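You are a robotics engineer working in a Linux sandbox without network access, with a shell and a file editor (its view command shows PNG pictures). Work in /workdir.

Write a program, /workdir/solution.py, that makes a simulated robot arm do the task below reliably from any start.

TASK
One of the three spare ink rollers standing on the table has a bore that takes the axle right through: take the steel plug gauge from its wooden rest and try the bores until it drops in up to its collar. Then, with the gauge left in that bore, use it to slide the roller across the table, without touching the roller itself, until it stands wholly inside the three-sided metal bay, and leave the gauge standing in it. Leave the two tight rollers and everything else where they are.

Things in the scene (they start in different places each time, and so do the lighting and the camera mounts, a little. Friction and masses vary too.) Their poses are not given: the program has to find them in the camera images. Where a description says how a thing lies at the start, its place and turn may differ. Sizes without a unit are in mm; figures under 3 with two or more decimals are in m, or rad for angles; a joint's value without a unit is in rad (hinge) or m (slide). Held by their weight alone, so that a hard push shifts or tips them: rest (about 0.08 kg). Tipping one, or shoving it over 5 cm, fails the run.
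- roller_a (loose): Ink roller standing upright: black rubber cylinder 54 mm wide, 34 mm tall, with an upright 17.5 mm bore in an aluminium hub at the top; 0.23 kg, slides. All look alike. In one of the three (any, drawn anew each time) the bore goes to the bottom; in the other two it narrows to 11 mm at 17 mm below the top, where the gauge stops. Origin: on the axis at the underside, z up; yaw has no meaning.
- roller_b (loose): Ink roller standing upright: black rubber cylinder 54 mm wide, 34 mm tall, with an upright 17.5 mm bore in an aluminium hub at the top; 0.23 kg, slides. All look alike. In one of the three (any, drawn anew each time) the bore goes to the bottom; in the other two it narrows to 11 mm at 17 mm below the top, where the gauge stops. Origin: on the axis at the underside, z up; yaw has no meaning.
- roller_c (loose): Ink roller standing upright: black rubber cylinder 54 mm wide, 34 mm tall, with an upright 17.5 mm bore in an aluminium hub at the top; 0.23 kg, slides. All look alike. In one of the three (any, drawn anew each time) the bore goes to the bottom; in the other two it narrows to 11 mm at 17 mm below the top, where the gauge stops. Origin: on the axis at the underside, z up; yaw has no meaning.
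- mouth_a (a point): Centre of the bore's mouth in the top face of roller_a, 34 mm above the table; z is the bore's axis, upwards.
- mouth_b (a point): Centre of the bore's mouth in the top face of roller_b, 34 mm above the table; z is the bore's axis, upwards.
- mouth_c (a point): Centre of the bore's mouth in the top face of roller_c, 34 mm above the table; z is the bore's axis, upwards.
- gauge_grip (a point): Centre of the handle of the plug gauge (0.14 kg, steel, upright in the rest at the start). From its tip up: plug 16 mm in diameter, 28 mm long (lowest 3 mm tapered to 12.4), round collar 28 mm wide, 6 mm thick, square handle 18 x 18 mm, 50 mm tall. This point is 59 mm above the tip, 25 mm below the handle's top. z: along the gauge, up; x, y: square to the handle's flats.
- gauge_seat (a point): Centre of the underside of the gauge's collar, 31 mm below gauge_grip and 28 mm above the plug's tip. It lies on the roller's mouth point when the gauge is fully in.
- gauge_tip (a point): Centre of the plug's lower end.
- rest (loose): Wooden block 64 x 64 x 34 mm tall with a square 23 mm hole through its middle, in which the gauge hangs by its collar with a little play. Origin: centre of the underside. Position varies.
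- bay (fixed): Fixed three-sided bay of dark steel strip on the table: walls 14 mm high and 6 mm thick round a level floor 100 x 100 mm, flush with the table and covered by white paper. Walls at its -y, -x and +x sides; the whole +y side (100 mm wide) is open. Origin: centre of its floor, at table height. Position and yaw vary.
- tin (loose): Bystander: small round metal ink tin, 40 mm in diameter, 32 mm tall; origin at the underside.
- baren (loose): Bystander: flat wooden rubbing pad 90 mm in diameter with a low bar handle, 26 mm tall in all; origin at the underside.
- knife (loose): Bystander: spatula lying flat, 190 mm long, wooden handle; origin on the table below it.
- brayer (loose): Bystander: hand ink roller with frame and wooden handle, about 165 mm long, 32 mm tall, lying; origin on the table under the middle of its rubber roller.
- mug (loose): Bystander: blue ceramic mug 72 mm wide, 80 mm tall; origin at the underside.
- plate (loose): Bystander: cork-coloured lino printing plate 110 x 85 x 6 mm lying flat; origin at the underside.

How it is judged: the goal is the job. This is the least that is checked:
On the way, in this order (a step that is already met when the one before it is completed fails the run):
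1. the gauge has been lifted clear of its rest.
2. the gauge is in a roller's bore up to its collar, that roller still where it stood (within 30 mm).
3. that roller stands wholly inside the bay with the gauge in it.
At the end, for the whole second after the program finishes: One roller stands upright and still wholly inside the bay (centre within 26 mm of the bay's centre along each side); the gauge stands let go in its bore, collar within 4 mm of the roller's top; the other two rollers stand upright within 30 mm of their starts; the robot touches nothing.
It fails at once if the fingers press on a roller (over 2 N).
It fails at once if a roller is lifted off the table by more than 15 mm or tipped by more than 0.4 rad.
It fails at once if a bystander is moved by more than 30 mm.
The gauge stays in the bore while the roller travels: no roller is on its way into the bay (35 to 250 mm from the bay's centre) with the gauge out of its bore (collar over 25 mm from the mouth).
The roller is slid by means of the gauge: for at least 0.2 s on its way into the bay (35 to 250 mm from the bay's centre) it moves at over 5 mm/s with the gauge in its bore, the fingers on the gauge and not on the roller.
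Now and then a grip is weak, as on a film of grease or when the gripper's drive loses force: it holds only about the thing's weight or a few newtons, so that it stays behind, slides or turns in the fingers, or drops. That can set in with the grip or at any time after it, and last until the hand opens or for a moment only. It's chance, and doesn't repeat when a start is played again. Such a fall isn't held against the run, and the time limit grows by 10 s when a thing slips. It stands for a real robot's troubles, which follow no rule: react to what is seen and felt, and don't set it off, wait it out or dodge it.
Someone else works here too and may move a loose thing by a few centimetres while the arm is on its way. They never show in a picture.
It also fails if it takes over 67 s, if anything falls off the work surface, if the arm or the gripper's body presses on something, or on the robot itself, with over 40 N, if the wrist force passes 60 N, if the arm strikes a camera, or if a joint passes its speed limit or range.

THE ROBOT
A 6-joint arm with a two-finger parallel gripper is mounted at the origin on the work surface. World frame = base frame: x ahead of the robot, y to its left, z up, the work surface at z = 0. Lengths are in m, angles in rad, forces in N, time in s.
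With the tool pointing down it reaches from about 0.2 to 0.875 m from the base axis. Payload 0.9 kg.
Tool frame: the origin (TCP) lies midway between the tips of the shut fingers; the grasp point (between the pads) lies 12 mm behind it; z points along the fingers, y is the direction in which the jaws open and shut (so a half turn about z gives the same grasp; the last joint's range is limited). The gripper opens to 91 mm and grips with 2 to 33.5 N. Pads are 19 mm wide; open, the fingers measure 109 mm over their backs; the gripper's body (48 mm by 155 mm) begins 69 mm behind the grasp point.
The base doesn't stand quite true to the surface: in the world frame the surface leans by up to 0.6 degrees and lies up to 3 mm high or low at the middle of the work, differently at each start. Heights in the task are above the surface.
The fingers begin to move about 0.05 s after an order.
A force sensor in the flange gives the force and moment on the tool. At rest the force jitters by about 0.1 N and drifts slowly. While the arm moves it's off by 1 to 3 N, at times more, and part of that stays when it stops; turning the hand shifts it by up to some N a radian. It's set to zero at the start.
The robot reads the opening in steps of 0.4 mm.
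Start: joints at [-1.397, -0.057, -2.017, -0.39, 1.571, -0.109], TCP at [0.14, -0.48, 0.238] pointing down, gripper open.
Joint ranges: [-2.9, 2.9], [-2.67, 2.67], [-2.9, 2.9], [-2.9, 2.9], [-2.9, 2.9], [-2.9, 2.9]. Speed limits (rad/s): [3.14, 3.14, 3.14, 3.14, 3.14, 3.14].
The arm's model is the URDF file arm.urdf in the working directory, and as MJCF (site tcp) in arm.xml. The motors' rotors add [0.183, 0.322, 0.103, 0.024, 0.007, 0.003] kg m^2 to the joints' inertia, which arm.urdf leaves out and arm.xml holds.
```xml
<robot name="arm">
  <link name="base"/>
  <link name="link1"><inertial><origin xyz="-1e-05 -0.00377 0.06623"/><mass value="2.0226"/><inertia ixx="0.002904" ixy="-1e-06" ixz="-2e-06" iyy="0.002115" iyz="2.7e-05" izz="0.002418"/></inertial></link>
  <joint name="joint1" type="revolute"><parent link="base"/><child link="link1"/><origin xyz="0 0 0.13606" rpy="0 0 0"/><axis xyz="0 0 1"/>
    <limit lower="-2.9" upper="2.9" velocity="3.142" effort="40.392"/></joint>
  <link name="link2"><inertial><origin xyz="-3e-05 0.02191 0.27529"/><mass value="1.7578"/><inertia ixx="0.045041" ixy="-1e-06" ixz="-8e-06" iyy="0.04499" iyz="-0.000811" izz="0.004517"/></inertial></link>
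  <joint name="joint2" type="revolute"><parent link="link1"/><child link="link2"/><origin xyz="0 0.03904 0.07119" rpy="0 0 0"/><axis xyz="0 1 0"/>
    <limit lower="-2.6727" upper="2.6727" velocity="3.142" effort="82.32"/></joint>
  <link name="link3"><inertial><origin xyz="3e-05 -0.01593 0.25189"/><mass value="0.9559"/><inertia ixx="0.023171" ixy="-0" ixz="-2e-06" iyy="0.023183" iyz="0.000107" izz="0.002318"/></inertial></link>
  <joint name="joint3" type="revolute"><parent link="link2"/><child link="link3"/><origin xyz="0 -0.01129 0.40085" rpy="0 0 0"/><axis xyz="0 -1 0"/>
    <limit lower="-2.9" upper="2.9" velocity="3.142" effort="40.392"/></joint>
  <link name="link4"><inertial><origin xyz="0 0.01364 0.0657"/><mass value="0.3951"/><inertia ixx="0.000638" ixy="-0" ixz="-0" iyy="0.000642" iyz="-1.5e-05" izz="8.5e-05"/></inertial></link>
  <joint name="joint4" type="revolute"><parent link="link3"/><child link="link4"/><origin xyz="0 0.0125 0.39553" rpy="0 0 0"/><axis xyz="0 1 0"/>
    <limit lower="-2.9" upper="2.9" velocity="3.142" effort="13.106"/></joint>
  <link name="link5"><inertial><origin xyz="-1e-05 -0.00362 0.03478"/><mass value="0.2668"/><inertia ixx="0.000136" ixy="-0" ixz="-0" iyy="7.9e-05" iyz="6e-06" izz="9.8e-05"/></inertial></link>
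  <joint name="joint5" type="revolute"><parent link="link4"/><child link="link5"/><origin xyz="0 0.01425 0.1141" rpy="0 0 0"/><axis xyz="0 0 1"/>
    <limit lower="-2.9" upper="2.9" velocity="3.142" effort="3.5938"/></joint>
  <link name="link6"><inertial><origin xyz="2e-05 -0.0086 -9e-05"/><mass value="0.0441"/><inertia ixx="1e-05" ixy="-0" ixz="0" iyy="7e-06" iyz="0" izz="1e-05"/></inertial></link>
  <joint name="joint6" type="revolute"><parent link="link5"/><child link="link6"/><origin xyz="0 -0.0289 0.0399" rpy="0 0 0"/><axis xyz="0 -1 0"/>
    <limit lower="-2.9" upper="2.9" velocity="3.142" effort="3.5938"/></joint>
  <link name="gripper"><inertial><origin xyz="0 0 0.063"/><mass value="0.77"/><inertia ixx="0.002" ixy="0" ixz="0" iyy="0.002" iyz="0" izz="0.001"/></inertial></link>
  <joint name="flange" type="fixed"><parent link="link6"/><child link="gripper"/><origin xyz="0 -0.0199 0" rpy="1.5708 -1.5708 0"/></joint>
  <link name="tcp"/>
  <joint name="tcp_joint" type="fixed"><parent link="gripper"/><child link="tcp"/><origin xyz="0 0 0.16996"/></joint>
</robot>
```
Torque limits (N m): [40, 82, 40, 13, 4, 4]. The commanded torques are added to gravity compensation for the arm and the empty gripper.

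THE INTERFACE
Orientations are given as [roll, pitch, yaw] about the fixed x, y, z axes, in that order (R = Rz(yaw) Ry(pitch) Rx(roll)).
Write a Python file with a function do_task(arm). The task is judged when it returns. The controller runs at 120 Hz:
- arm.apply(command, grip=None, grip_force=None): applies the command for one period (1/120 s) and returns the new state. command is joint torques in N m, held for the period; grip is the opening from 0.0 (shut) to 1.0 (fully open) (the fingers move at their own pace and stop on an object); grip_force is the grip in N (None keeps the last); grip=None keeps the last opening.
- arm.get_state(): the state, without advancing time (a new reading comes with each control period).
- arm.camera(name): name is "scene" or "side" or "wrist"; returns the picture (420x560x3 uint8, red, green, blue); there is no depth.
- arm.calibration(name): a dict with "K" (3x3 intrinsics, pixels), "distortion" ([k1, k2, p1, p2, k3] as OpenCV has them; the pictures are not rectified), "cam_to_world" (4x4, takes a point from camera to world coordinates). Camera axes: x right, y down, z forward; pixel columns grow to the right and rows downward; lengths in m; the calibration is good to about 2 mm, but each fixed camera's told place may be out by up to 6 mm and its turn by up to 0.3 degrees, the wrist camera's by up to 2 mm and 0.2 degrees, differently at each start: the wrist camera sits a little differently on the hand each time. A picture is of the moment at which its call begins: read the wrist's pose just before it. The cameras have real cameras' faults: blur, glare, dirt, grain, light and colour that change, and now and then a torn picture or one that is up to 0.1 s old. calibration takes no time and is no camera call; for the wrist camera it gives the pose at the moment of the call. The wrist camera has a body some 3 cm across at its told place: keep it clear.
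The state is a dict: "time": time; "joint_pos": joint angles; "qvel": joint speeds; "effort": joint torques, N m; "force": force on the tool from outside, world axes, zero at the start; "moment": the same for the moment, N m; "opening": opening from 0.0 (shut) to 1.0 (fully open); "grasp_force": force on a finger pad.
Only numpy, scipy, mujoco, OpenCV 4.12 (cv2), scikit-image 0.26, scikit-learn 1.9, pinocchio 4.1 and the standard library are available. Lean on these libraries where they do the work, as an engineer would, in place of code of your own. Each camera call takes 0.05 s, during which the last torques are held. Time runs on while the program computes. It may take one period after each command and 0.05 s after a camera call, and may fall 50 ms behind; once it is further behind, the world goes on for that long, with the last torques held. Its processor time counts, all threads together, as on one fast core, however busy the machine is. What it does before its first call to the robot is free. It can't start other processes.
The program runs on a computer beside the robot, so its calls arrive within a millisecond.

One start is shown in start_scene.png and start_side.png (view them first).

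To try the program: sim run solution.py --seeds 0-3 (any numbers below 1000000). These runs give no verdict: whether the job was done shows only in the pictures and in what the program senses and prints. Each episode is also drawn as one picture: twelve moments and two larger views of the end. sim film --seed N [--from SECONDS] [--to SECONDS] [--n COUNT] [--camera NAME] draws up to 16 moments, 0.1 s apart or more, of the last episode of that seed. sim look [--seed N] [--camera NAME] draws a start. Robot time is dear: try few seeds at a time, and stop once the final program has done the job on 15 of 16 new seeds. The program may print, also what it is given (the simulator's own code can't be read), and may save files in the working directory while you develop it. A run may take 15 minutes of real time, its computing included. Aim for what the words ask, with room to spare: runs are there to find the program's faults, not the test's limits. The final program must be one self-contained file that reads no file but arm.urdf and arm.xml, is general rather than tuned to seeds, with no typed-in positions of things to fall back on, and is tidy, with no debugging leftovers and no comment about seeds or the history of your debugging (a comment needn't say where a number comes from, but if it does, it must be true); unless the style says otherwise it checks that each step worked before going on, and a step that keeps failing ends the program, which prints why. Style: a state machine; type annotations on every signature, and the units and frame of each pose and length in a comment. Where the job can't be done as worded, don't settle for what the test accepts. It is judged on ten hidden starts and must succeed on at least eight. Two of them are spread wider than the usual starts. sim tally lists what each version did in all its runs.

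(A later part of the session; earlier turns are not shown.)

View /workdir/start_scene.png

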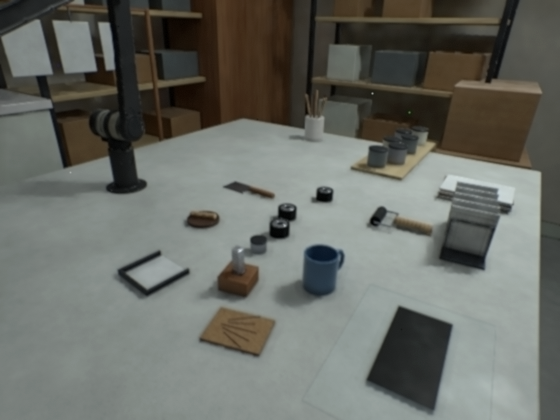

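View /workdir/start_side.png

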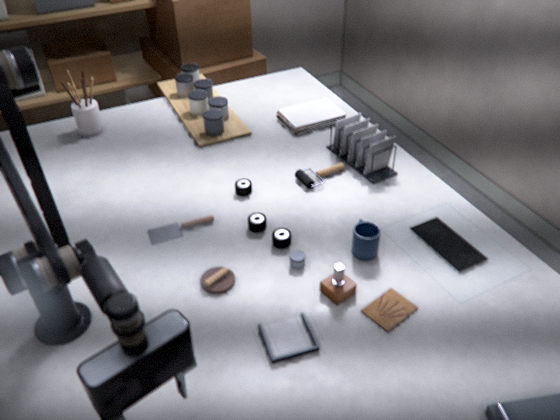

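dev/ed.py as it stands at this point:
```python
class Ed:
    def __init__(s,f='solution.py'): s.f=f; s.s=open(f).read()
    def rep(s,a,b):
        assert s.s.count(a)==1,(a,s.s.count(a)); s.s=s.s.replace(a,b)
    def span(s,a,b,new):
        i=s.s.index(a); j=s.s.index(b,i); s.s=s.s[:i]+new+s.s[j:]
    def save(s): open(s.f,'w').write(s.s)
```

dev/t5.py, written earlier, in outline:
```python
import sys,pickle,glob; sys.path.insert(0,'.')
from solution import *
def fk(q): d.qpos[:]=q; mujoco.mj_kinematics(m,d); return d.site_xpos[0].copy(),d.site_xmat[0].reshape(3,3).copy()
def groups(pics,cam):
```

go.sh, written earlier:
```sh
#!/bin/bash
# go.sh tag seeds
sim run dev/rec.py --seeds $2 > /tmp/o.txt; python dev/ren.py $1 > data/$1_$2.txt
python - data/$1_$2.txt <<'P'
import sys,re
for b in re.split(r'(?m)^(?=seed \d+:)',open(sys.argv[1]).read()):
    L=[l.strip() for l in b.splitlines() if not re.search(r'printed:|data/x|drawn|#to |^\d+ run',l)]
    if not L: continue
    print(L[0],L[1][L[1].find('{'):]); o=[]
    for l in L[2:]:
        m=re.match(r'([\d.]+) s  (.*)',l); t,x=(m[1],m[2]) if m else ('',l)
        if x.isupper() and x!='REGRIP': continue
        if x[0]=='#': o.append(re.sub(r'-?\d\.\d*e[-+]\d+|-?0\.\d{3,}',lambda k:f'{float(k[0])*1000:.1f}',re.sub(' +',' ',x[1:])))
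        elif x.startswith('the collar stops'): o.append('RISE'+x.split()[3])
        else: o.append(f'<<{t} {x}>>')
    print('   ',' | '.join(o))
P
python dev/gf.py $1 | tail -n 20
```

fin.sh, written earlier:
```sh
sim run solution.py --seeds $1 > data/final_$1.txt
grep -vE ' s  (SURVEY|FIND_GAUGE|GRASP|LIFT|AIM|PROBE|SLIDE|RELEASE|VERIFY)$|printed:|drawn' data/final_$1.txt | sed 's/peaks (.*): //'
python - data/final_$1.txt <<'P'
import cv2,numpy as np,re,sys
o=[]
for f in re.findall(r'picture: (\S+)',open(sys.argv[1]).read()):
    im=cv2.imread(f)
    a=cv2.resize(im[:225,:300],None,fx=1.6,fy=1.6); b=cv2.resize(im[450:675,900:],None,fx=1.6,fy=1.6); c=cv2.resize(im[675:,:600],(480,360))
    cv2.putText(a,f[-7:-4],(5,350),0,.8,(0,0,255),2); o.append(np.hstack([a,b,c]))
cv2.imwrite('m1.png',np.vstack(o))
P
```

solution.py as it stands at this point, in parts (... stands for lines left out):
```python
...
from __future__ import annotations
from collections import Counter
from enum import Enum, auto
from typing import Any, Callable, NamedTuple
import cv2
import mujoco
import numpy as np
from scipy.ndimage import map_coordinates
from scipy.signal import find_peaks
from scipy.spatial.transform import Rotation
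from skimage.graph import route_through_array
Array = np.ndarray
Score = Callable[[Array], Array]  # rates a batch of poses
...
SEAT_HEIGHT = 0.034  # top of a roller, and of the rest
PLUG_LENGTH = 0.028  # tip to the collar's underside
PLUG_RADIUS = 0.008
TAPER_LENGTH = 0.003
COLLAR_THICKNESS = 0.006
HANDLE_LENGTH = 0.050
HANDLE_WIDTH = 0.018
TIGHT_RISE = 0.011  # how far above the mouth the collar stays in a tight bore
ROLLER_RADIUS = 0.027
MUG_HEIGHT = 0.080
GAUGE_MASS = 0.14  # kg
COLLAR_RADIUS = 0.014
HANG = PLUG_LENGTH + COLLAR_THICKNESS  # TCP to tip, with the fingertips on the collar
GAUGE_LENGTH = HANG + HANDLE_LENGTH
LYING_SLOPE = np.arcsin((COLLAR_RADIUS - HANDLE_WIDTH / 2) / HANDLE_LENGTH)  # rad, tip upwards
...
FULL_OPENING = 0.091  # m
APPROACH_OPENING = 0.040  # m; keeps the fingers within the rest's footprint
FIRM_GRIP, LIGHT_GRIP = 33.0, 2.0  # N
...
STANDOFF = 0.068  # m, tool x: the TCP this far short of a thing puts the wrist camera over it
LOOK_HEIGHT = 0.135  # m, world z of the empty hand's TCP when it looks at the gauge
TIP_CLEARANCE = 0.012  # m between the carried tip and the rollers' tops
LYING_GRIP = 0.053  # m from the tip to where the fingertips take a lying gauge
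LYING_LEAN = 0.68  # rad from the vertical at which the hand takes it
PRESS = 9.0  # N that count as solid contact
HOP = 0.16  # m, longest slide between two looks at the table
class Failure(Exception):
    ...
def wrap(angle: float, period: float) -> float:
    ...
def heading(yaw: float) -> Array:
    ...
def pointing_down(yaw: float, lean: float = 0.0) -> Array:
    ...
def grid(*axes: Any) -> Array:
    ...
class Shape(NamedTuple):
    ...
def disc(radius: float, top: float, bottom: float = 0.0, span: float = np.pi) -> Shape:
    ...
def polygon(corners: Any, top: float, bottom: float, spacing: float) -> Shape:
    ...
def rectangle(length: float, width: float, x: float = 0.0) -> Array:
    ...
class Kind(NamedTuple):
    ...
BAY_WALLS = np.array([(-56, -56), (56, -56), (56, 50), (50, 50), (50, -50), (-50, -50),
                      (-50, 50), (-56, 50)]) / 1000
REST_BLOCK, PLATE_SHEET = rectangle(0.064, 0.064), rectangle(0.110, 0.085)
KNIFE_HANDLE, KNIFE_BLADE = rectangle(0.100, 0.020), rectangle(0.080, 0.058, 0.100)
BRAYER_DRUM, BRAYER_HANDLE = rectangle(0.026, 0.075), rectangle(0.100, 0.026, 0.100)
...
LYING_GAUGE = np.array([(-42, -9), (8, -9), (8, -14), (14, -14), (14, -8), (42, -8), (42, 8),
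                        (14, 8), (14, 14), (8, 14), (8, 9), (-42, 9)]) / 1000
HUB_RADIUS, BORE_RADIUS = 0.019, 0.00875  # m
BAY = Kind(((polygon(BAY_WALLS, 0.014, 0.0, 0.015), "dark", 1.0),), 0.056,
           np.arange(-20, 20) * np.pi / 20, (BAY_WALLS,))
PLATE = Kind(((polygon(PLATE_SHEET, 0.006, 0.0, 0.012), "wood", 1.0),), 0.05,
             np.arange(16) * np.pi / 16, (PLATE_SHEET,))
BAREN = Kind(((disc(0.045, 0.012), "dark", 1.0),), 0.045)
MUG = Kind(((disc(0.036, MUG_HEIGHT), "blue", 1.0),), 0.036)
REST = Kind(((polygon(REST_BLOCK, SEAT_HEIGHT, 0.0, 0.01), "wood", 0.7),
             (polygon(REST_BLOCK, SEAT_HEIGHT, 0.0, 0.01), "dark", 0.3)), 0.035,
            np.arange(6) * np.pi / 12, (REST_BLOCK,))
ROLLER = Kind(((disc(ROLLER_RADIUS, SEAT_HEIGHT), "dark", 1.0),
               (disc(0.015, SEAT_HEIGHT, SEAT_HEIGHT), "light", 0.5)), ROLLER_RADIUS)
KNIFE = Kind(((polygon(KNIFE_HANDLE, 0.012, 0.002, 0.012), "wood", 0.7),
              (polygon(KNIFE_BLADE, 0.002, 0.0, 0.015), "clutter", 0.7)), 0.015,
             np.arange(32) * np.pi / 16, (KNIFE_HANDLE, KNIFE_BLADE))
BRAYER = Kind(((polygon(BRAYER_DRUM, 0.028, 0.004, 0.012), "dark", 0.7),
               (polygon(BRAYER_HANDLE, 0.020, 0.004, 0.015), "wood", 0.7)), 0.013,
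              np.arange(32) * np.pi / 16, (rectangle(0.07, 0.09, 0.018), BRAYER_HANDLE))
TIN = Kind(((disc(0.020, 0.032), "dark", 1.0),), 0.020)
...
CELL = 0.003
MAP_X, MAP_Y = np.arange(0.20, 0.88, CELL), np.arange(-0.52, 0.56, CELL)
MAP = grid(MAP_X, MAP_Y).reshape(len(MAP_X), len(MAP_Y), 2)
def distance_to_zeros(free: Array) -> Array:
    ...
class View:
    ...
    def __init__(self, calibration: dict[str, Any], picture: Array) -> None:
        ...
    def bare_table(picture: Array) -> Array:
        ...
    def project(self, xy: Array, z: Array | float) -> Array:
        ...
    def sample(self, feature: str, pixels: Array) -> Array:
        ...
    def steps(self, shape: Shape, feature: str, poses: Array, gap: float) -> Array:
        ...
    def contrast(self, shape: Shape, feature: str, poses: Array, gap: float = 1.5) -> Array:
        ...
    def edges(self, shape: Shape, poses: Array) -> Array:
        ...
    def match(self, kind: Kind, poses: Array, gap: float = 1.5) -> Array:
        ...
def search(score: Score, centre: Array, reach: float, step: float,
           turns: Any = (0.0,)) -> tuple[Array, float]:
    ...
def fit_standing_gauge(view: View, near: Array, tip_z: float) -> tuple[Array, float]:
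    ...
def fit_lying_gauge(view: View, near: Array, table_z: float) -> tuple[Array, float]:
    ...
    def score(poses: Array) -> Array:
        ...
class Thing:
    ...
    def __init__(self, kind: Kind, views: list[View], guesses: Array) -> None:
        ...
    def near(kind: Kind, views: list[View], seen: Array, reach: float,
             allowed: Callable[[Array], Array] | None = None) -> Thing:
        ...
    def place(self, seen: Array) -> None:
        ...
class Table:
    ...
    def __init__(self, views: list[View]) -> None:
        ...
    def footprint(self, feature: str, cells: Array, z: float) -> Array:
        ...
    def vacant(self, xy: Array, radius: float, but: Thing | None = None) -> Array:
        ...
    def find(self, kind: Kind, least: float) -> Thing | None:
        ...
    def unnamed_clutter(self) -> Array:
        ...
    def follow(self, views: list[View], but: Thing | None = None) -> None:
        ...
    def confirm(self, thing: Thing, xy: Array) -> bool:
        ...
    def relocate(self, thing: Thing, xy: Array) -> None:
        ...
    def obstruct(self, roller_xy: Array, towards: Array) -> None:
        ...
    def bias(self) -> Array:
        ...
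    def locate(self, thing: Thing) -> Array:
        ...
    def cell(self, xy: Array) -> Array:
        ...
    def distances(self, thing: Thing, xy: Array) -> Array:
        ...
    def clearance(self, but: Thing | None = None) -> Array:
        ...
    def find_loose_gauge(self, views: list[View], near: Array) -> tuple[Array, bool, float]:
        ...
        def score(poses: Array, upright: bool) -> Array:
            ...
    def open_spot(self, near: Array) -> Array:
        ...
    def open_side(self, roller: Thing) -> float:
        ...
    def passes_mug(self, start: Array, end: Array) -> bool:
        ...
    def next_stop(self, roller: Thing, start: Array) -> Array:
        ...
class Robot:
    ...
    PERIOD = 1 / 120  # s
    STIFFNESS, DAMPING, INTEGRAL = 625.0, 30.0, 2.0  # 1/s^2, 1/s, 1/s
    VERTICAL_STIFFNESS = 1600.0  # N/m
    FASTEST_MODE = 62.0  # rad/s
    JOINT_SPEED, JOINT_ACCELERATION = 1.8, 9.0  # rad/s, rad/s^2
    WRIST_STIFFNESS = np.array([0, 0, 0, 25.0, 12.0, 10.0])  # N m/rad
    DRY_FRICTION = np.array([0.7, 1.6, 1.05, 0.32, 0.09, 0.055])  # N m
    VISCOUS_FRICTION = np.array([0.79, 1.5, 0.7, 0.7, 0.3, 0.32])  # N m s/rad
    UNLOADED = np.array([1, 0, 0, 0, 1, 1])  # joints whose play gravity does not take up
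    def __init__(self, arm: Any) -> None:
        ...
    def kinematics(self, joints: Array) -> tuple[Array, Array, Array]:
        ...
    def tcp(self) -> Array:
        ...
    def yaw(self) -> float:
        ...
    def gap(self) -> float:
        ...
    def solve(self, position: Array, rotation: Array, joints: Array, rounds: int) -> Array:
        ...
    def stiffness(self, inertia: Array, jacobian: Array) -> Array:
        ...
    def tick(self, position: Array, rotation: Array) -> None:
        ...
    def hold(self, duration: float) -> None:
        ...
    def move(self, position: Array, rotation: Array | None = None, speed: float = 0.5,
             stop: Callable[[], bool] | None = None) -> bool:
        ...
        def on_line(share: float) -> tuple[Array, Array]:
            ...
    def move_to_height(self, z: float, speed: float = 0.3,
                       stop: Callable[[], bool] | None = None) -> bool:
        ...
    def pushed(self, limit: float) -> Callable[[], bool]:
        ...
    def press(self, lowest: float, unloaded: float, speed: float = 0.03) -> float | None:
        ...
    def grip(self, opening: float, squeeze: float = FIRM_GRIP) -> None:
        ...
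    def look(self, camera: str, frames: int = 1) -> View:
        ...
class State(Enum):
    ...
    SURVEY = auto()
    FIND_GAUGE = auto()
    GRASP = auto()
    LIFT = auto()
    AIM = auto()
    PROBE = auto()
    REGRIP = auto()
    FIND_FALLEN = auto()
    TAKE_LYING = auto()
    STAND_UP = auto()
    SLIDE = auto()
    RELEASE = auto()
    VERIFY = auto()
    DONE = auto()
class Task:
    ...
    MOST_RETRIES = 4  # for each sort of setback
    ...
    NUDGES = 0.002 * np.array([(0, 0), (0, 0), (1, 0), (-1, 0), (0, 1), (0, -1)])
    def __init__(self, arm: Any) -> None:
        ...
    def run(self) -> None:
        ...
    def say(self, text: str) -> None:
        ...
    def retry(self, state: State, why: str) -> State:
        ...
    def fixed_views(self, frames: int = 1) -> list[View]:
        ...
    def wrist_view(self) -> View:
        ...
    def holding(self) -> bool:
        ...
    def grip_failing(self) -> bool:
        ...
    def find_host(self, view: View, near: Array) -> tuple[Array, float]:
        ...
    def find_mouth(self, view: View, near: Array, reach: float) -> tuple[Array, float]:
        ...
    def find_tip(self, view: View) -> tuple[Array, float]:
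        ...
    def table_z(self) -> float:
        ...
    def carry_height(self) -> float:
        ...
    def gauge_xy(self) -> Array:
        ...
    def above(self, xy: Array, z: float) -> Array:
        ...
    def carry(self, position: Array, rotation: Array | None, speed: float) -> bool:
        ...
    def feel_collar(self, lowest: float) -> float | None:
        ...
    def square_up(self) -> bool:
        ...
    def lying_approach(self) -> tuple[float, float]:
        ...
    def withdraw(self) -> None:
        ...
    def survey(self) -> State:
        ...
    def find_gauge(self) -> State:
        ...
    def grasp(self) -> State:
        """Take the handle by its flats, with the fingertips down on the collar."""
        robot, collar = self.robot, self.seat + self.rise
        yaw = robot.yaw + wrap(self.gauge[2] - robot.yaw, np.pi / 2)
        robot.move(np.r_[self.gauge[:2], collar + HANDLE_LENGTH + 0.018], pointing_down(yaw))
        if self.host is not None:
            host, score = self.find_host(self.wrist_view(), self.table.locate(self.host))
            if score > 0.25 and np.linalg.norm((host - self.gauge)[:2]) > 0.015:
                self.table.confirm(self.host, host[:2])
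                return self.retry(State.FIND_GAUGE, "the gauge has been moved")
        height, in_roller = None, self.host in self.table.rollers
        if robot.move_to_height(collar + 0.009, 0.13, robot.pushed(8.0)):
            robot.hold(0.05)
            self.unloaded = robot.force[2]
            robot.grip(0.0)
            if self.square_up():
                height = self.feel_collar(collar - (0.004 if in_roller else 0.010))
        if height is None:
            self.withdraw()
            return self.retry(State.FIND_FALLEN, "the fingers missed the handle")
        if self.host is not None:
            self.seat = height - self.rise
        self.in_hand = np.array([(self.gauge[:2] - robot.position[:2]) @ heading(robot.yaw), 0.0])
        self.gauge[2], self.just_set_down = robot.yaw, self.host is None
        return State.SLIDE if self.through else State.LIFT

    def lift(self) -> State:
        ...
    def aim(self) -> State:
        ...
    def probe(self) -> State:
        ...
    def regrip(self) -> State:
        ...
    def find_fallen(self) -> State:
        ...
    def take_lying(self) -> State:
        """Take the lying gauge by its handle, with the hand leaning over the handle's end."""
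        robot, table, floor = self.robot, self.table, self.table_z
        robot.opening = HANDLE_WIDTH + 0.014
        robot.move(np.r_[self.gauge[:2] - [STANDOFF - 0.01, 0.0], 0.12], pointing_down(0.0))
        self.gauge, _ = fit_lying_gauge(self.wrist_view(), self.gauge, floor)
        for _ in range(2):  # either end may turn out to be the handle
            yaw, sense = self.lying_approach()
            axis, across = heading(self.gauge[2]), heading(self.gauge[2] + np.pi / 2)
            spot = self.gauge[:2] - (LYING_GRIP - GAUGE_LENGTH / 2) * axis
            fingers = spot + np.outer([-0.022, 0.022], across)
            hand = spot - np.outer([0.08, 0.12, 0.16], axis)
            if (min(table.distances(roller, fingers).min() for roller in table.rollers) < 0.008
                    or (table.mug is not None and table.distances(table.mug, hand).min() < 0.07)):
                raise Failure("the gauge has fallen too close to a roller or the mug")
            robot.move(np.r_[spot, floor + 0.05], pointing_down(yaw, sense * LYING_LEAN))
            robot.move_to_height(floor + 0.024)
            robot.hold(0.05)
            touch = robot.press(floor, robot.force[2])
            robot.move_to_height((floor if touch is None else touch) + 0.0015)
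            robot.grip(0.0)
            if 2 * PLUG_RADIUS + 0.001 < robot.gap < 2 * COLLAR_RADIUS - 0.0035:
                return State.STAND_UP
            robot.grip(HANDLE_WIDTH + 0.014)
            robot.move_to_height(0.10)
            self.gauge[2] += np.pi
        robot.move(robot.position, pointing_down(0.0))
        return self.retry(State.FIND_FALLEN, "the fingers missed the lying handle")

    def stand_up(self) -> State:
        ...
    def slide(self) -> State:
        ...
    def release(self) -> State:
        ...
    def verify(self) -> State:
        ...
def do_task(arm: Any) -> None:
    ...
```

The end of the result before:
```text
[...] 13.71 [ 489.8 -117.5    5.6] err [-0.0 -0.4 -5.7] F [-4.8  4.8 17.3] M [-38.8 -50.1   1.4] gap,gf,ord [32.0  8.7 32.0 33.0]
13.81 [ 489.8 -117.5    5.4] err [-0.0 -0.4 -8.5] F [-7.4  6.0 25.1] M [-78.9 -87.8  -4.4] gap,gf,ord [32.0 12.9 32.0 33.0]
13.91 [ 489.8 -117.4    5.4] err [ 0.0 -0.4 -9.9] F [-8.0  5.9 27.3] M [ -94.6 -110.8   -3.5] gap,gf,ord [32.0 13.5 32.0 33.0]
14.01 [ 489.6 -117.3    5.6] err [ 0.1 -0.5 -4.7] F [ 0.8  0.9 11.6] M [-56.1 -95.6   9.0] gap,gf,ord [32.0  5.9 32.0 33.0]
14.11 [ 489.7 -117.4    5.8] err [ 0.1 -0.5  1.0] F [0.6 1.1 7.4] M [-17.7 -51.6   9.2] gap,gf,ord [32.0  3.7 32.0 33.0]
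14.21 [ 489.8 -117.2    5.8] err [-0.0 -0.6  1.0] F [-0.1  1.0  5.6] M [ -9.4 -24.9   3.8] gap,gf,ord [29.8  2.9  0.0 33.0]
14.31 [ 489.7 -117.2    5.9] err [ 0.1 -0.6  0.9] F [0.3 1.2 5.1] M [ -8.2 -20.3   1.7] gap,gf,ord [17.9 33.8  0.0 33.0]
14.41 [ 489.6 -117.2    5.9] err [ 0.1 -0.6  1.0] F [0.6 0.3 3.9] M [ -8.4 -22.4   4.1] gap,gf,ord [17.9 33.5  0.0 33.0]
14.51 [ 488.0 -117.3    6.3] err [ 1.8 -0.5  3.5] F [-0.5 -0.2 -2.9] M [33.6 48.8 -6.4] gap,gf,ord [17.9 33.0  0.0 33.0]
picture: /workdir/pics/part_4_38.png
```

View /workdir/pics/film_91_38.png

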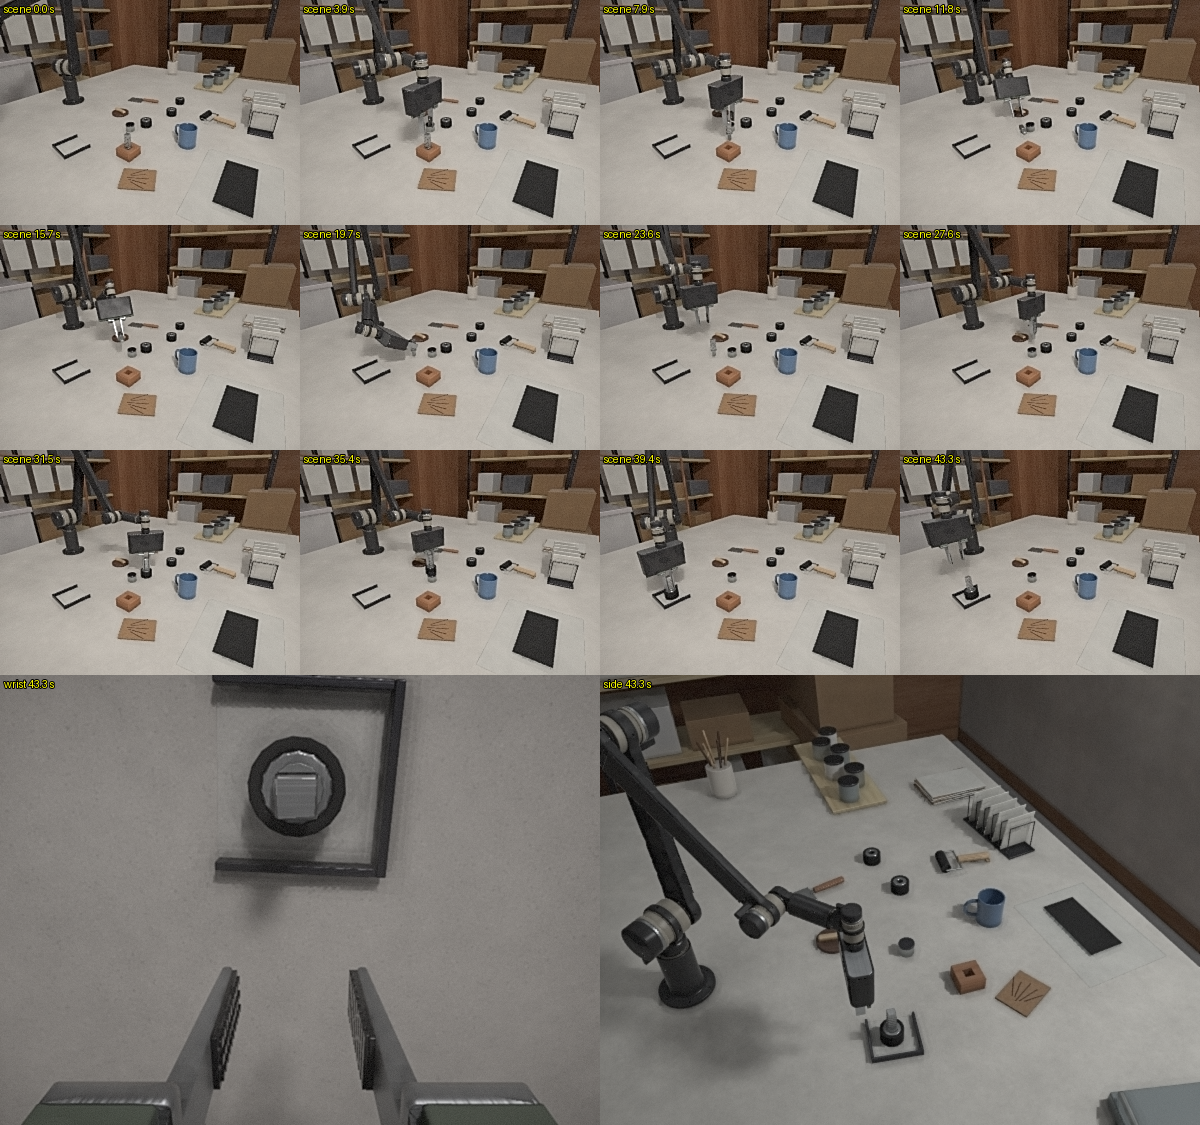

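```bash
cd /workdir && cat > /tmp/e.py <<'E'
import sys,re; sys.path.insert(0,'dev')
from ed import Ed
e=Ed()
e.rep('''            robot.move_to_height(floor + 0.024)
            robot.hold(0.05)
            touch = robot.press(floor, robot.force[2])
''','''            robot.hold(0.05)
            self.unloaded = robot.force[2]
            robot.move_to_height(floor + 0.024)
            robot.hold(0.2)
            touch = robot.press(floor, self.unloaded)
''')
e.save()
E
python /tmp/e.py; md5sum solution.py; bash dev/fin.sh 300-303
```

View /workdir/m1.png

```text
c55b96813ee0cc0ed00f0fd6c54b8b53  solution.py
seed 300: ran (24.7 s, 1.37 s of it while the program computed)
  {'wrist_N': 8.12, 'joint_speed': 0.57}
     11.8 s  the collar stops -0 mm above the mouth
     23.4 s  done: the roller stands in the bay with the gauge in it
seed 301: ran (8.2 s, 1.53 s of it while the program computed)
  {'wrist_N': 2.33, 'joint_speed': 0.51}
      3.8 s  the gauge has been moved
      4.4 s  the gauge has been moved
      5.2 s  the gauge has been moved
      5.8 s  the gauge has been moved
      6.5 s  stopped: the gauge has been moved, again and again
seed 302: ran (30.74 s, 0.95 s of it while the program computed)
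  {'wrist_N': 8.05, 'joint_speed': 0.57}
     11.0 s  the collar stops 11 mm above the mouth
     15.2 s  the collar stops 1 mm above the mouth
     29.4 s  done: the roller stands in the bay with the gauge in it
seed 303: ran (34.69 s, 1.49 s of it while the program computed)
  {'wrist_N': 8.88, 'joint_speed': 0.44}
     11.7 s  the collar stops 10 mm above the mouth
     15.8 s  the collar stops 11 mm above the mouth
     20.6 s  the collar stops 0 mm above the mouth
     33.4 s  done: the roller stands in the bay with the gauge in it
4 run
```

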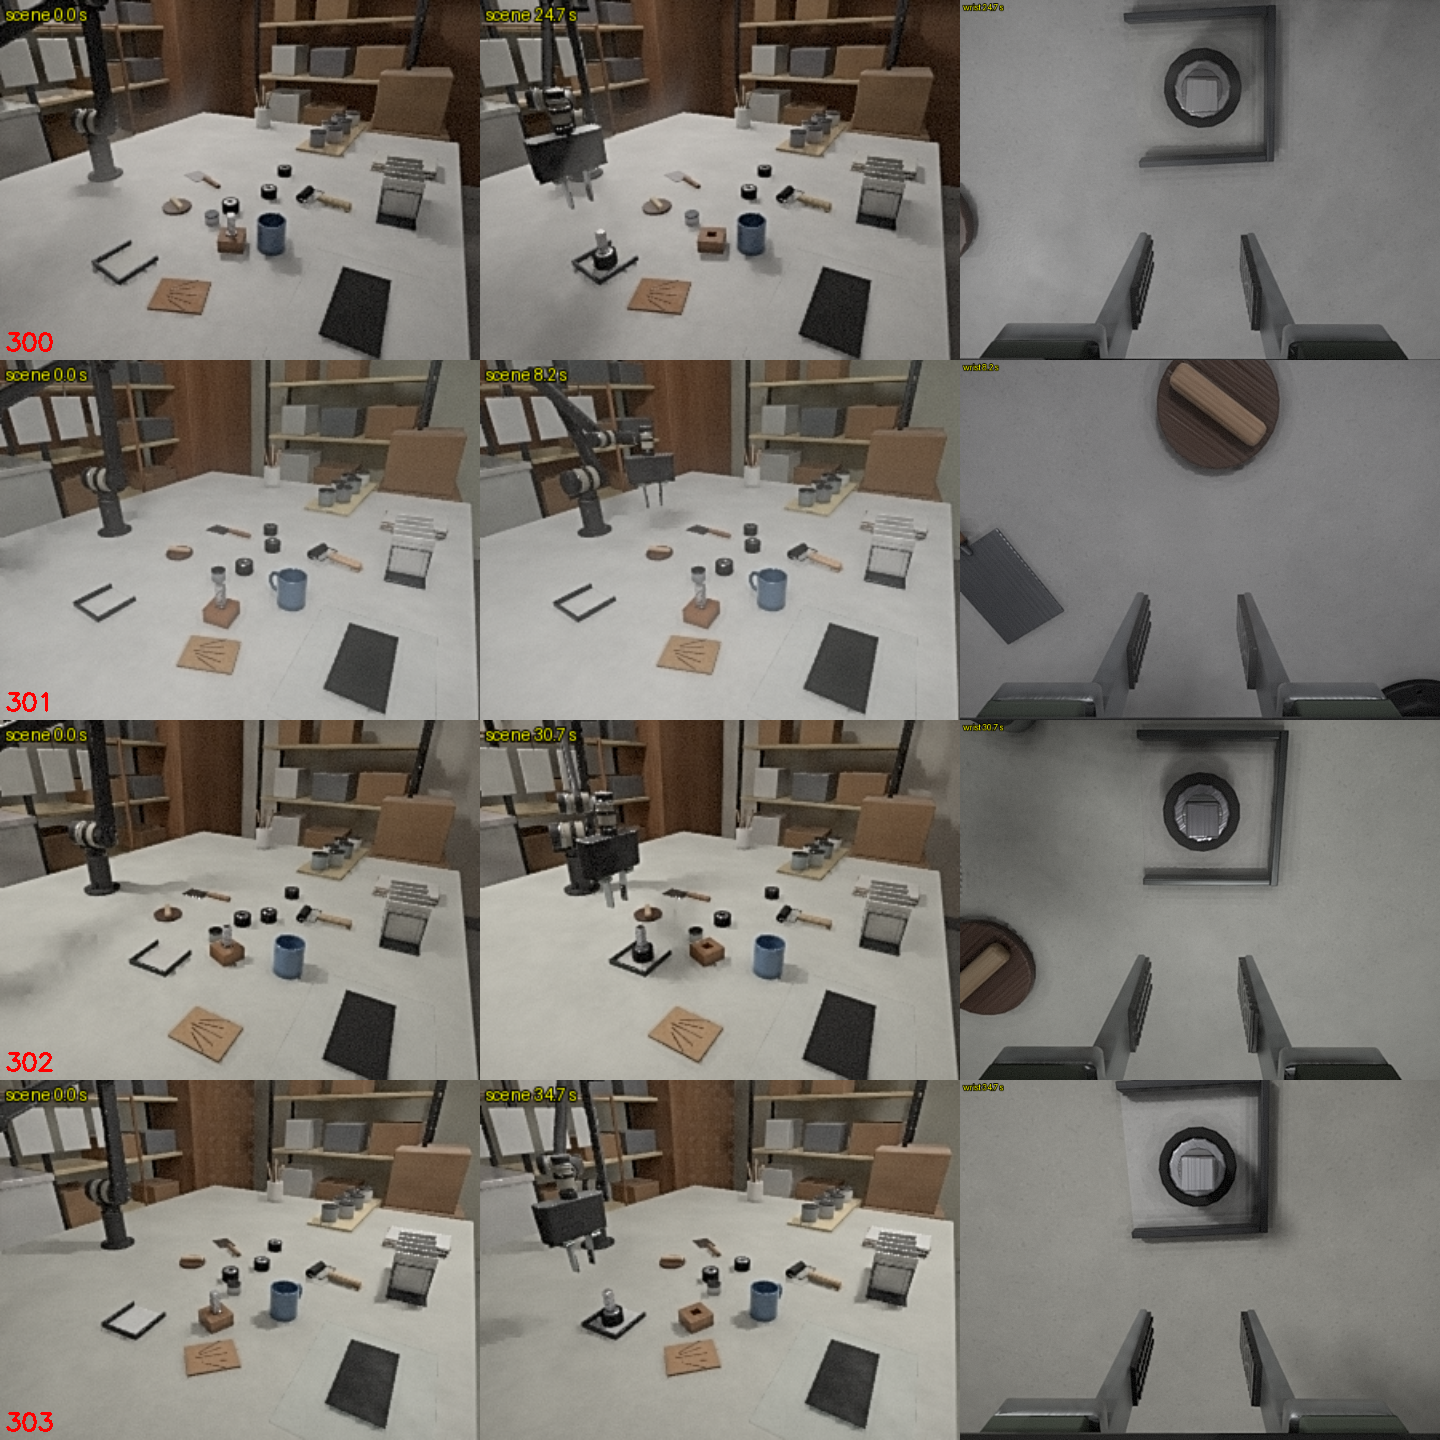

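```bash
cd /workdir && cat > dev/hook.py <<'E'
def fg(): raise S.Failure('enough')
t.find_gauge=fg
E
dev/go.sh s 301 >/dev/null 2>&1; rm dev/hook.py; cat dev/t4.py | head -30; cat > dev/t15.py <<'E'
import sys,time; sys.path.insert(0,'dev')
from t5 import *
names={id(v):k for k,v in globals().items() if isinstance(v,Kind)}
seen=set()
def starts():
  for f in sorted(glob.glob('data/[sabghijkf]_*.pk'))+sorted(glob.glob('data/still_*.pk')):
    s=int(f.split('_')[1][:-3])
    if s in seen: continue
    seen.add(s); d=pickle.load(open(f,'rb'))
    try: V=[view(groups(d[1],c)[0]) for c in('scene','side')]
    except Exception as e: print(f,type(d),e); continue
    yield s,V
if __name__=='__main__':
  for s,V in starts():
    T=Table(V); o=[]
    for th in T.things:
        if th.kind in ():pass
        if names[id(th.kind)] in('BAREN','REST','PLATE'):
            o.append(f"{names[id(th.kind)]} {th.pose[:2]*1e3} "+' '.join(f"{max(Thing(k,V,th.seen*[1,1,0]+[0,0,y]).score for y in k.yaws[::2]):.2f}" for k in (BAREN,REST,PLATE)))
    print(s,' | '.join(o))
E
OMP_NUM_THREADS=1 OPENBLAS_NUM_THREADS=1 python dev/t15.py
```

```text
import sys,pickle,glob,time; sys.path.insert(0,'.')
from solution import *
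np.set_printoptions(precision=2,suppress=True,linewidth=170)
names={id(v):k for k,v in globals().items() if isinstance(v,Kind)}
def draw(T,paths=()):
    im=np.dstack([np.clip(255-T.footprint('clutter',MAP,.005)*300,0,255).astype(np.uint8)]*3); im[T.fixtures]=(60,60,200); im=cv2.resize(im,None,fx=2,fy=2)
    px=lambda xy:tuple(int(a) for a in ((xy-MAP[0,0])/CELL*2+1)[::-1])
    for t in T.things:
        d=cv2.resize(t.distance,None,fx=2,fy=2); im[(d>0.0005)&(d<.003)]=(0,200,0) if t.kind is not ROLLER else (255,0,255)
    for p in paths:
        for a,b in zip(p,p[1:]): cv2.line(im,px(a),px(b),(255,0,0),1); cv2.circle(im,px(b),2,(255,0,0),-1)
    return im[::-1,::-1][20:400,60:640]
if __name__=='__main__':
  out=[]
  for f in sorted(glob.glob('data/still*')):
    D=pickle.load(open(f,'rb')); t=time.process_time()
    V=[View(D[n][0],np.median(D[n][1],0)) for n in ('scene','side')]
    T=Table(V); dt=time.process_time()-t; paths=[]; info=[]
    for r in T.rollers:
        p=[r.pose[:2]]; room=T.clearance(r)-.027
        while np.linalg.norm(p[-1]-T.bay.pose[:2])>.004 and len(p)<15: p.append(T.next_stop(r,p[-1]))
        paths.append(p); info.append((len(p)-1,int(1e3*min(map_coordinates(room,T.cell(np.linspace(a,b,30)).T,order=1).min() for a,b in zip(p,p[1:])))))
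    line=' '.join(f'{names[id(x.kind)][:3]} {x.score:.2f}' for x in T.things); out.append(draw(T,paths)); keep=list(T.things); nx=[]
    for k in (REST,ROLLER,TIN):
        x=T.find(k,-1); nx.append(x.score if x else 0); T.things=list(keep)
    print(f[-5:-3],line,'| next',np.array(nx),f'{dt:.1f}s',info)
  cv2.imwrite('m.png',cv2.resize(np.vstack([np.hstack(out[i:i+4]) for i in range(0,20,4)]),None,fx=.85,fy=.85,interpolation=cv2.INTER_AREA))
0 PLATE [ 730.3 -272.2] 0.18 0.14 0.31 | BAREN [373.5  12.9] 0.45 0.22 0.12 | REST [ 595.2 -136.1] 0.25 0.31 0.15
1 PLATE [ 730.3 -335.8] 0.18 0.15 0.35 | BAREN [351.3   8.6] 0.43 0.18 0.10 | REST [665.3 -92.4] 0.29 0.28 0.14
2 PLATE [ 717.  -306.7] 0.18 0.17 0.35 | BAREN [399.6  31.3] 0.42 0.18 0.10 | REST [ 674.  -173.5] 0.34 0.33 0.17
3 PLATE [ 738.2 -273.3] 0.19 0.16 0.34 | BAREN [383.5  -3.7] 0.43 0.24 0.14 | REST [ 686.7 -107.4] 0.26 0.26 0.13
4 PLATE [ 713.2 -344.4] 0.19 0.17 0.36 | BAREN [379. -12.] 0.44 0.25 0.16 | REST [ 662.2 -191.9] 0.32 0.33 0.19
5 PLATE [ 715. -362.] 0.16 0.16 0.36 | BAREN [388.7  -1.8] 0.47 0.23 0.12 | REST [ 636.5 -113.8] 0.29 0.28 0.14
6 PLATE [ 738.9 -350.2] 0.19 0.17 0.36 | BAREN [395.4  40.1] 0.44 0.22 0.14 | REST [ 660.9 -111.9] 0.27 0.34 0.17
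7 PLATE [ 665.2 -304.8] 0.20 0.15 0.30 | BAREN [376.5 -16.5] 0.45 0.27 0.17 | REST [ 575.3 -173.2] 0.28 0.27 0.15
8 PLATE [ 766.6 -321.5] 0.18 0.21 0.30 | BAREN [392.2 -10.2] 0.42 0.22 0.14 | REST [ 605.3 -159.4] 0.33 0.28 0.16
9 PLATE [ 743.2 -308.2] 0.17 0.26 0.35 | BAREN [382.3  -2.3] 0.45 0.23 0.13 | REST [ 669.7 -123. ] 0.29 0.28 0.15
10 PLATE [ 697.1 -294.4] 0.16 0.17 0.35 | BAREN [422.4 -16.7] 0.38 0.14 0.06 | REST [ 647.7 -182.6] 0.27 0.29 0.14
11 PLATE [ 689.4 -325.9] 0.20 0.27 0.33 | BAREN [415.8 -13.8] 0.42 0.24 0.15 | REST [ 675.7 -214.1] 0.30 0.34 0.15
22 PLATE [ 742.2 -298. ] 0.18 0.18 0.32 | BAREN [368.3  23.1] 0.43 0.24 0.16 | REST [ 627.7 -179.4] 0.28 0.28 0.14
23 PLATE [ 663.2 -338.7] 0.18 0.25 0.34 | BAREN [404.1   8.2] 0.43 0.25 0.16 | REST [619.8 -75.4] 0.30 0.31 0.16
24 PLATE [ 704.7 -322. ] 0.19 0.25 0.34 | BAREN [378.1 -24.8] 0.46 0.24 0.14 | REST [ 613.  -226.7] 0.32 0.34 0.16
25 PLATE [ 770.2 -356.1] 0.17 0.24 0.34 | BAREN [358.1  -7.9] 0.40 0.25 0.17 | REST [ 697.5 -173.1] 0.32 0.31 0.17
26 PLATE [ 756.3 -330.2] 0.17 0.18 0.32 | BAREN [356.3 -86.8] 0.42 0.19 0.11 | REST [ 618.  -218.6] 0.29 0.29 0.14
27 PLATE [ 774.8 -275.7] 0.15 0.15 0.32 | BAREN [398.9  37. ] 0.44 0.23 0.16 | REST [ 669.6 -126.5] 0.22 0.29 0.15
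28 PLATE [ 756.3 -316.9] 0.16 0.15 0.32 | BAREN [400.6 -10.9] 0.40 0.23 0.15 | REST [ 677.1 -203.5] 0.31 0.32 0.18
29 PLATE [ 749.9 -288.8] 0.18 0.16 0.31 | BAREN [365.2 -40.7] 0.39 0.16 0.08 | REST [ 689.  -172.4] 0.23 0.20 0.10
30 PLATE [ 751.5 -331.1] 0.17 0.15 0.31 | BAREN [364.5  -2.9] 0.43 0.24 0.15 | REST [ 653.9 -152.5] 0.31 0.34 0.17
31 PLATE [ 694.6 -283.9] 0.14 0.18 0.33 | BAREN [413.1   7.8] 0.44 0.21 0.12 | REST [ 680.5 -155. ] 0.32 0.28 0.14
32 PLATE [ 692.5 -309.2] 0.20 0.24 0.34 | BAREN [407.7 -12.5] 0.44 0.20 0.10 | REST [670.3 -97. ] 0.26 0.29 0.14
33 PLATE [ 748.  -298.5] 0.17 0.20 0.30 | BAREN [366.4 -19.9] 0.42 0.17 0.08 | REST [ 649.  -178.3] 0.29 0.30 0.15
34 PLATE [ 705.9 -331.9] 0.18 0.24 0.32 | BAREN [408.5 -54.2] 0.38 0.21 0.14 | REST [ 650.8 -128.7] 0.32 0.33 0.17
35 PLATE [ 745.2 -334. ] 0.19 0.25 0.32 | BAREN [366.9 -49.6] 0.45 0.21 0.11 | REST [ 625.8 -171.3] 0.29 0.28 0.15
105 PLATE [ 746.5 -304.2] 0.17 0.14 0.31 | BAREN [387.8 -42.4] 0.39 0.20 0.12 | REST [ 590.5 -240.3] 0.26 0.25 0.13
109 PLATE [ 728.1 -297.1] 0.17 0.16 0.33 | BAREN [407.1  -9.7] 0.44 0.23 0.13 | REST [ 698.2 -149.9] 0.28 0.32 0.14
36 PLATE [ 697.8 -346.9] 0.20 0.28 0.36 | BAREN [399.3 -19.7] 0.47 0.30 0.18 | REST [ 584.  -129.2] 0.33 0.35 0.22
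37 PLATE [ 716.  -340.7] 0.15 0.15 0.30 | BAREN [360.3 -11.2] 0.44 0.25 0.15 | REST [ 618.8 -164.9] 0.29 0.35 0.17
38 PLATE [ 724.7 -314.9] 0.16 0.15 0.30 | BAREN [365.7  15.6] 0.42 0.23 0.13 | REST [ 621.2 -232.3] 0.30 0.33 0.18
301 PLATE [ 724.7 -317.4] 0.16 0.20 0.31 | BAREN [ 674.9 -202.1] 0.34 0.31 0.16 | REST [366.8 -29.9] 0.33 0.17 0.10
data/still_12.pk <class 'dict'> 1
data/still_13.pk <class 'dict'> 1
data/still_14.pk <class 'dict'> 1
data/still_15.pk <class 'dict'> 1
data/still_16.pk <class 'dict'> 1
data/still_17.pk <class 'dict'> 1
data/still_18.pk <class 'dict'> 1
data/still_19.pk <class 'dict'> 1
data/still_20.pk <class 'dict'> 1
data/still_21.pk <class 'dict'> 1
```

```bash
cd /workdir && cat > dev/t16.py <<'E'
import sys,time; sys.path.insert(0,'dev')
from t5 import *
names={id(v):k for k,v in globals().items() if isinstance(v,Kind)}
import os
if not os.path.exists('data/starts.pkl'):
  S={}
  for f in sorted(glob.glob('data/[sabghijkf]_*.pk')):
    s=int(f.split('_')[1][:-3])
    if s in S: continue
    d=pickle.load(open(f,'rb')); S[s]=[(g[1][2],np.median([p[4] for p in g],0).astype(np.uint8)) for g in [groups(d[1],c)[0] for c in('scene','side')]]
  for f in sorted(glob.glob('data/still_*.pk')):
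    s=int(f.split('_')[1][:-3]); D=pickle.load(open(f,'rb'))
    if s not in S: S[s]=[(D[n][0],np.median(D[n][1],0).astype(np.uint8)) for n in ('scene','side')]
  pickle.dump(S,open('data/starts.pkl','wb'))
S=pickle.load(open('data/starts.pkl','rb'))
if __name__=='__main__':
  for s,P in S.items():
    T=Table([View(*p) for p in P])
    print(s,[(int(np.percentile(cv2.GaussianBlur(p[1],(0,0),.8).mean(2),.3)),int(np.median(p[1]))) for p in P],' '.join(f'{names[id(x.kind)][:3]} {x.score:.2f}' for x in T.things))
  cv2.imwrite('m.png',np.hstack([p[1] for p in S[301]])[...,::-1])
E
export OMP_NUM_THREADS=1 OPENBLAS_NUM_THREADS=1; python dev/t16.py; nproc
```

View /workdir/m.png

```text
0 [(10, 131), (4, 111)] BAY 0.44 PLA 0.31 BAR 0.45 MUG 0.25 RES 0.31 ROL 0.44 ROL 0.38 ROL 0.29 BRA 0.45 KNI 0.23 TIN 0.34
1 [(8, 111), (1, 120)] BAY 0.43 PLA 0.35 BAR 0.43 MUG 0.25 RES 0.28 ROL 0.49 ROL 0.49 ROL 0.44 BRA 0.47 KNI 0.33 TIN 0.41
2 [(2, 128), (1, 113)] BAY 0.43 PLA 0.35 BAR 0.42 MUG 0.24 RES 0.33 ROL 0.44 ROL 0.44 ROL 0.39 BRA 0.44 KNI 0.29
3 [(4, 141), (0, 81)] BAY 0.43 PLA 0.34 BAR 0.43 MUG 0.14 RES 0.26 ROL 0.47 ROL 0.45 ROL 0.44 BRA 0.48 KNI 0.43
4 [(8, 137), (3, 102)] BAY 0.43 PLA 0.36 BAR 0.44 MUG 0.20 RES 0.33 ROL 0.54 ROL 0.53 ROL 0.50 BRA 0.52 KNI 0.48 TIN 0.40
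5 [(1, 119), (2, 113)] BAY 0.46 PLA 0.36 BAR 0.47 MUG 0.25 RES 0.28 ROL 0.52 ROL 0.50 ROL 0.40 BRA 0.47 KNI 0.32
6 [(11, 141), (6, 134)] BAY 0.42 PLA 0.36 BAR 0.44 MUG 0.22 RES 0.34 ROL 0.50 ROL 0.47 ROL 0.44 BRA 0.51 KNI 0.46 TIN 0.43
7 [(4, 110), (4, 134)] BAY 0.43 PLA 0.30 BAR 0.45 MUG 0.17 RES 0.27 ROL 0.44 ROL 0.43 ROL 0.38 BRA 0.48 KNI 0.47 TIN 0.39
8 [(10, 165), (14, 130)] BAY 0.46 PLA 0.30 BAR 0.42 MUG 0.28 RES 0.28 ROL 0.52 ROL 0.46 ROL 0.46 BRA 0.47 KNI 0.42 TIN 0.36
9 [(3, 134), (8, 109)] BAY 0.45 PLA 0.35 BAR 0.45 MUG 0.20 RES 0.28 ROL 0.46 ROL 0.45 ROL 0.43 BRA 0.46 KNI 0.27 TIN 0.39
10 [(5, 113), (7, 82)] BAY 0.40 PLA 0.35 BAR 0.38 MUG 0.23 RES 0.29 ROL 0.52 ROL 0.50 ROL 0.48 BRA 0.50 KNI 0.25
11 [(1, 113), (16, 134)] BAY 0.41 PLA 0.33 BAR 0.42 MUG 0.24 RES 0.34 ROL 0.52 ROL 0.49 ROL 0.43 BRA 0.51 KNI 0.44 TIN 0.44
22 [(4, 138), (1, 120)] BAY 0.43 PLA 0.32 BAR 0.43 MUG 0.16 RES 0.28 ROL 0.44 ROL 0.43 ROL 0.42 BRA 0.43 KNI 0.45 TIN 0.36
23 [(3, 106), (4, 109)] BAY 0.48 PLA 0.34 BAR 0.43 MUG 0.28 RES 0.31 ROL 0.54 ROL 0.54 ROL 0.53 BRA 0.45 KNI 0.46 TIN 0.47
24 [(6, 124), (0, 71)] BAY 0.41 PLA 0.34 BAR 0.46 MUG 0.19 RES 0.34 ROL 0.47 ROL 0.46 ROL 0.44 BRA 0.46 KNI 0.40 TIN 0.36
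25 [(13, 105), (5, 99)] BAY 0.45 PLA 0.34 BAR 0.40 MUG 0.26 RES 0.31 ROL 0.53 ROL 0.53 ROL 0.53 BRA 0.50 KNI 0.47 TIN 0.48
26 [(1, 112), (7, 159)] BAY 0.44 PLA 0.32 BAR 0.42 MUG 0.25 RES 0.29 ROL 0.54 ROL 0.50 ROL 0.48 BRA 0.50 KNI 0.44 TIN 0.43
27 [(20, 197), (4, 107)] BAY 0.43 PLA 0.32 BAR 0.44 MUG 0.16 RES 0.30 ROL 0.51 ROL 0.49 ROL 0.47 BRA 0.50 KNI 0.44 TIN 0.44
28 [(8, 138), (12, 106)] BAY 0.43 PLA 0.32 BAR 0.40 MUG 0.23 RES 0.32 ROL 0.53 ROL 0.50 ROL 0.47 BRA 0.45 KNI 0.48 TIN 0.45
29 [(37, 140), (12, 98)] BAY 0.38 PLA 0.31 BAR 0.39 MUG 0.13 RES 0.20 ROL 0.39 ROL 0.35 ROL 0.31 BRA 0.35 KNI 0.31
30 [(8, 131), (11, 117)] BAY 0.47 PLA 0.31 BAR 0.43 MUG 0.27 RES 0.34 ROL 0.51 ROL 0.50 ROL 0.48 BRA 0.49 KNI 0.49 TIN 0.46
31 [(9, 140), (39, 211)] BAY 0.43 PLA 0.33 BAR 0.44 MUG 0.29 RES 0.28 ROL 0.52 ROL 0.49 ROL 0.45 BRA 0.47 KNI 0.33 TIN 0.43
32 [(3, 140), (1, 128)] BAY 0.42 PLA 0.34 BAR 0.44 MUG 0.22 RES 0.29 ROL 0.47 ROL 0.40 ROL 0.37 BRA 0.43 KNI 0.31 TIN 0.35
33 [(4, 112), (7, 66)] BAY 0.42 PLA 0.30 BAR 0.42 MUG 0.29 RES 0.30 ROL 0.50 ROL 0.49 ROL 0.47 BRA 0.48 KNI 0.28
34 [(3, 106), (6, 99)] BAY 0.45 PLA 0.32 BAR 0.38 MUG 0.22 RES 0.33 ROL 0.56 ROL 0.56 ROL 0.54 BRA 0.52 KNI 0.54 TIN 0.48
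35 [(14, 155), (9, 129)] BAY 0.40 PLA 0.32 BAR 0.45 MUG 0.26 RES 0.28 ROL 0.52 ROL 0.51 ROL 0.51 BRA 0.45 KNI 0.42 TIN 0.38
105 [(4, 142), (14, 144)] BAY 0.28 PLA 0.31 BAR 0.39 RES 0.25 ROL 0.46 ROL 0.41 ROL 0.37 BRA 0.43 KNI 0.42 TIN 0.35
109 [(4, 141), (16, 152)] BAY 0.44 PLA 0.33 BAR 0.44 MUG 0.24 RES 0.32 ROL 0.52 ROL 0.50 ROL 0.46 BRA 0.47 KNI 0.44 TIN 0.44
36 [(8, 147), (0, 68)] BAY 0.44 PLA 0.35 BAR 0.47 MUG 0.19 RES 0.35 ROL 0.54 ROL 0.54 ROL 0.53 BRA 0.52 KNI 0.52 TIN 0.40
37 [(0, 99), (3, 111)] BAY 0.46 PLA 0.30 BAR 0.44 MUG 0.23 RES 0.35 ROL 0.45 ROL 0.41 ROL 0.34 BRA 0.45 KNI 0.45 TIN 0.37
38 [(31, 160), (5, 112)] BAY 0.41 PLA 0.30 BAR 0.42 MUG 0.23 RES 0.33 ROL 0.50 ROL 0.49 ROL 0.48 BRA 0.47 KNI 0.45 TIN 0.38
301 [(5, 108), (20, 166)] BAY 0.46 PLA 0.31 BAR 0.34 MUG 0.22 RES 0.17 ROL 0.51 ROL 0.45 ROL 0.39 BRA 0.51 KNI 0.47 TIN 0.38
12 [(15, 140), (14, 108)] BAY 0.47 PLA 0.35 BAR 0.43 MUG 0.26 RES 0.33 ROL 0.48 ROL 0.45 ROL 0.43 BRA 0.49 KNI 0.46 TIN 0.45
13 [(4, 143), (0, 74)] BAY 0.43 PLA 0.36 BAR 0.43 MUG 0.20 RES 0.30 ROL 0.50 ROL 0.49 ROL 0.47 BRA 0.45 KNI 0.39 TIN 0.35
14 [(3, 137), (15, 172)] BAY 0.45 PLA 0.34 BAR 0.42 MUG 0.23 RES 0.30 ROL 0.51 ROL 0.50 ROL 0.48 BRA 0.49 KNI 0.46 TIN 0.46
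15 [(7, 108), (2, 103)] BAY 0.47 PLA 0.29 BAR 0.44 MUG 0.26 RES 0.31 ROL 0.45 ROL 0.45 ROL 0.43 BRA 0.49 KNI 0.46 TIN 0.40
16 [(26, 113), (11, 127)] BAY 0.46 PLA 0.32 BAR 0.33 MUG 0.26 RES 0.33 ROL 0.52 ROL 0.50 ROL 0.50 BRA 0.47 KNI 0.51 TIN 0.46
17 [(12, 165), (7, 107)] BAY 0.44 PLA 0.34 BAR 0.42 MUG 0.16 RES 0.27 ROL 0.48 ROL 0.46 ROL 0.42 BRA 0.44 KNI 0.28 TIN 0.35
18 [(4, 110), (19, 168)] BAY 0.43 PLA 0.32 BAR 0.40 MUG 0.24 RES 0.29 ROL 0.52 ROL 0.46 ROL 0.45 BRA 0.47 KNI 0.47 TIN 0.40
19 [(8, 143), (12, 111)] BAY 0.48 PLA 0.31 BAR 0.45 MUG 0.27 RES 0.32 ROL 0.54 ROL 0.52 ROL 0.48 BRA 0.52 KNI 0.49 TIN 0.39
20 [(0, 96), (2, 90)] BAY 0.46 PLA 0.34 BAR 0.45 MUG 0.31 RES 0.32 ROL 0.54 ROL 0.54 ROL 0.54 BRA 0.52 KNI 0.48 TIN 0.42
21 [(21, 96), (2, 102)] BAY 0.44 PLA 0.27 BAR 0.45 MUG 0.23 RES 0.25 ROL 0.52 ROL 0.52 ROL 0.51 BRA 0.45 KNI 0.46 TIN 0.44
1
```

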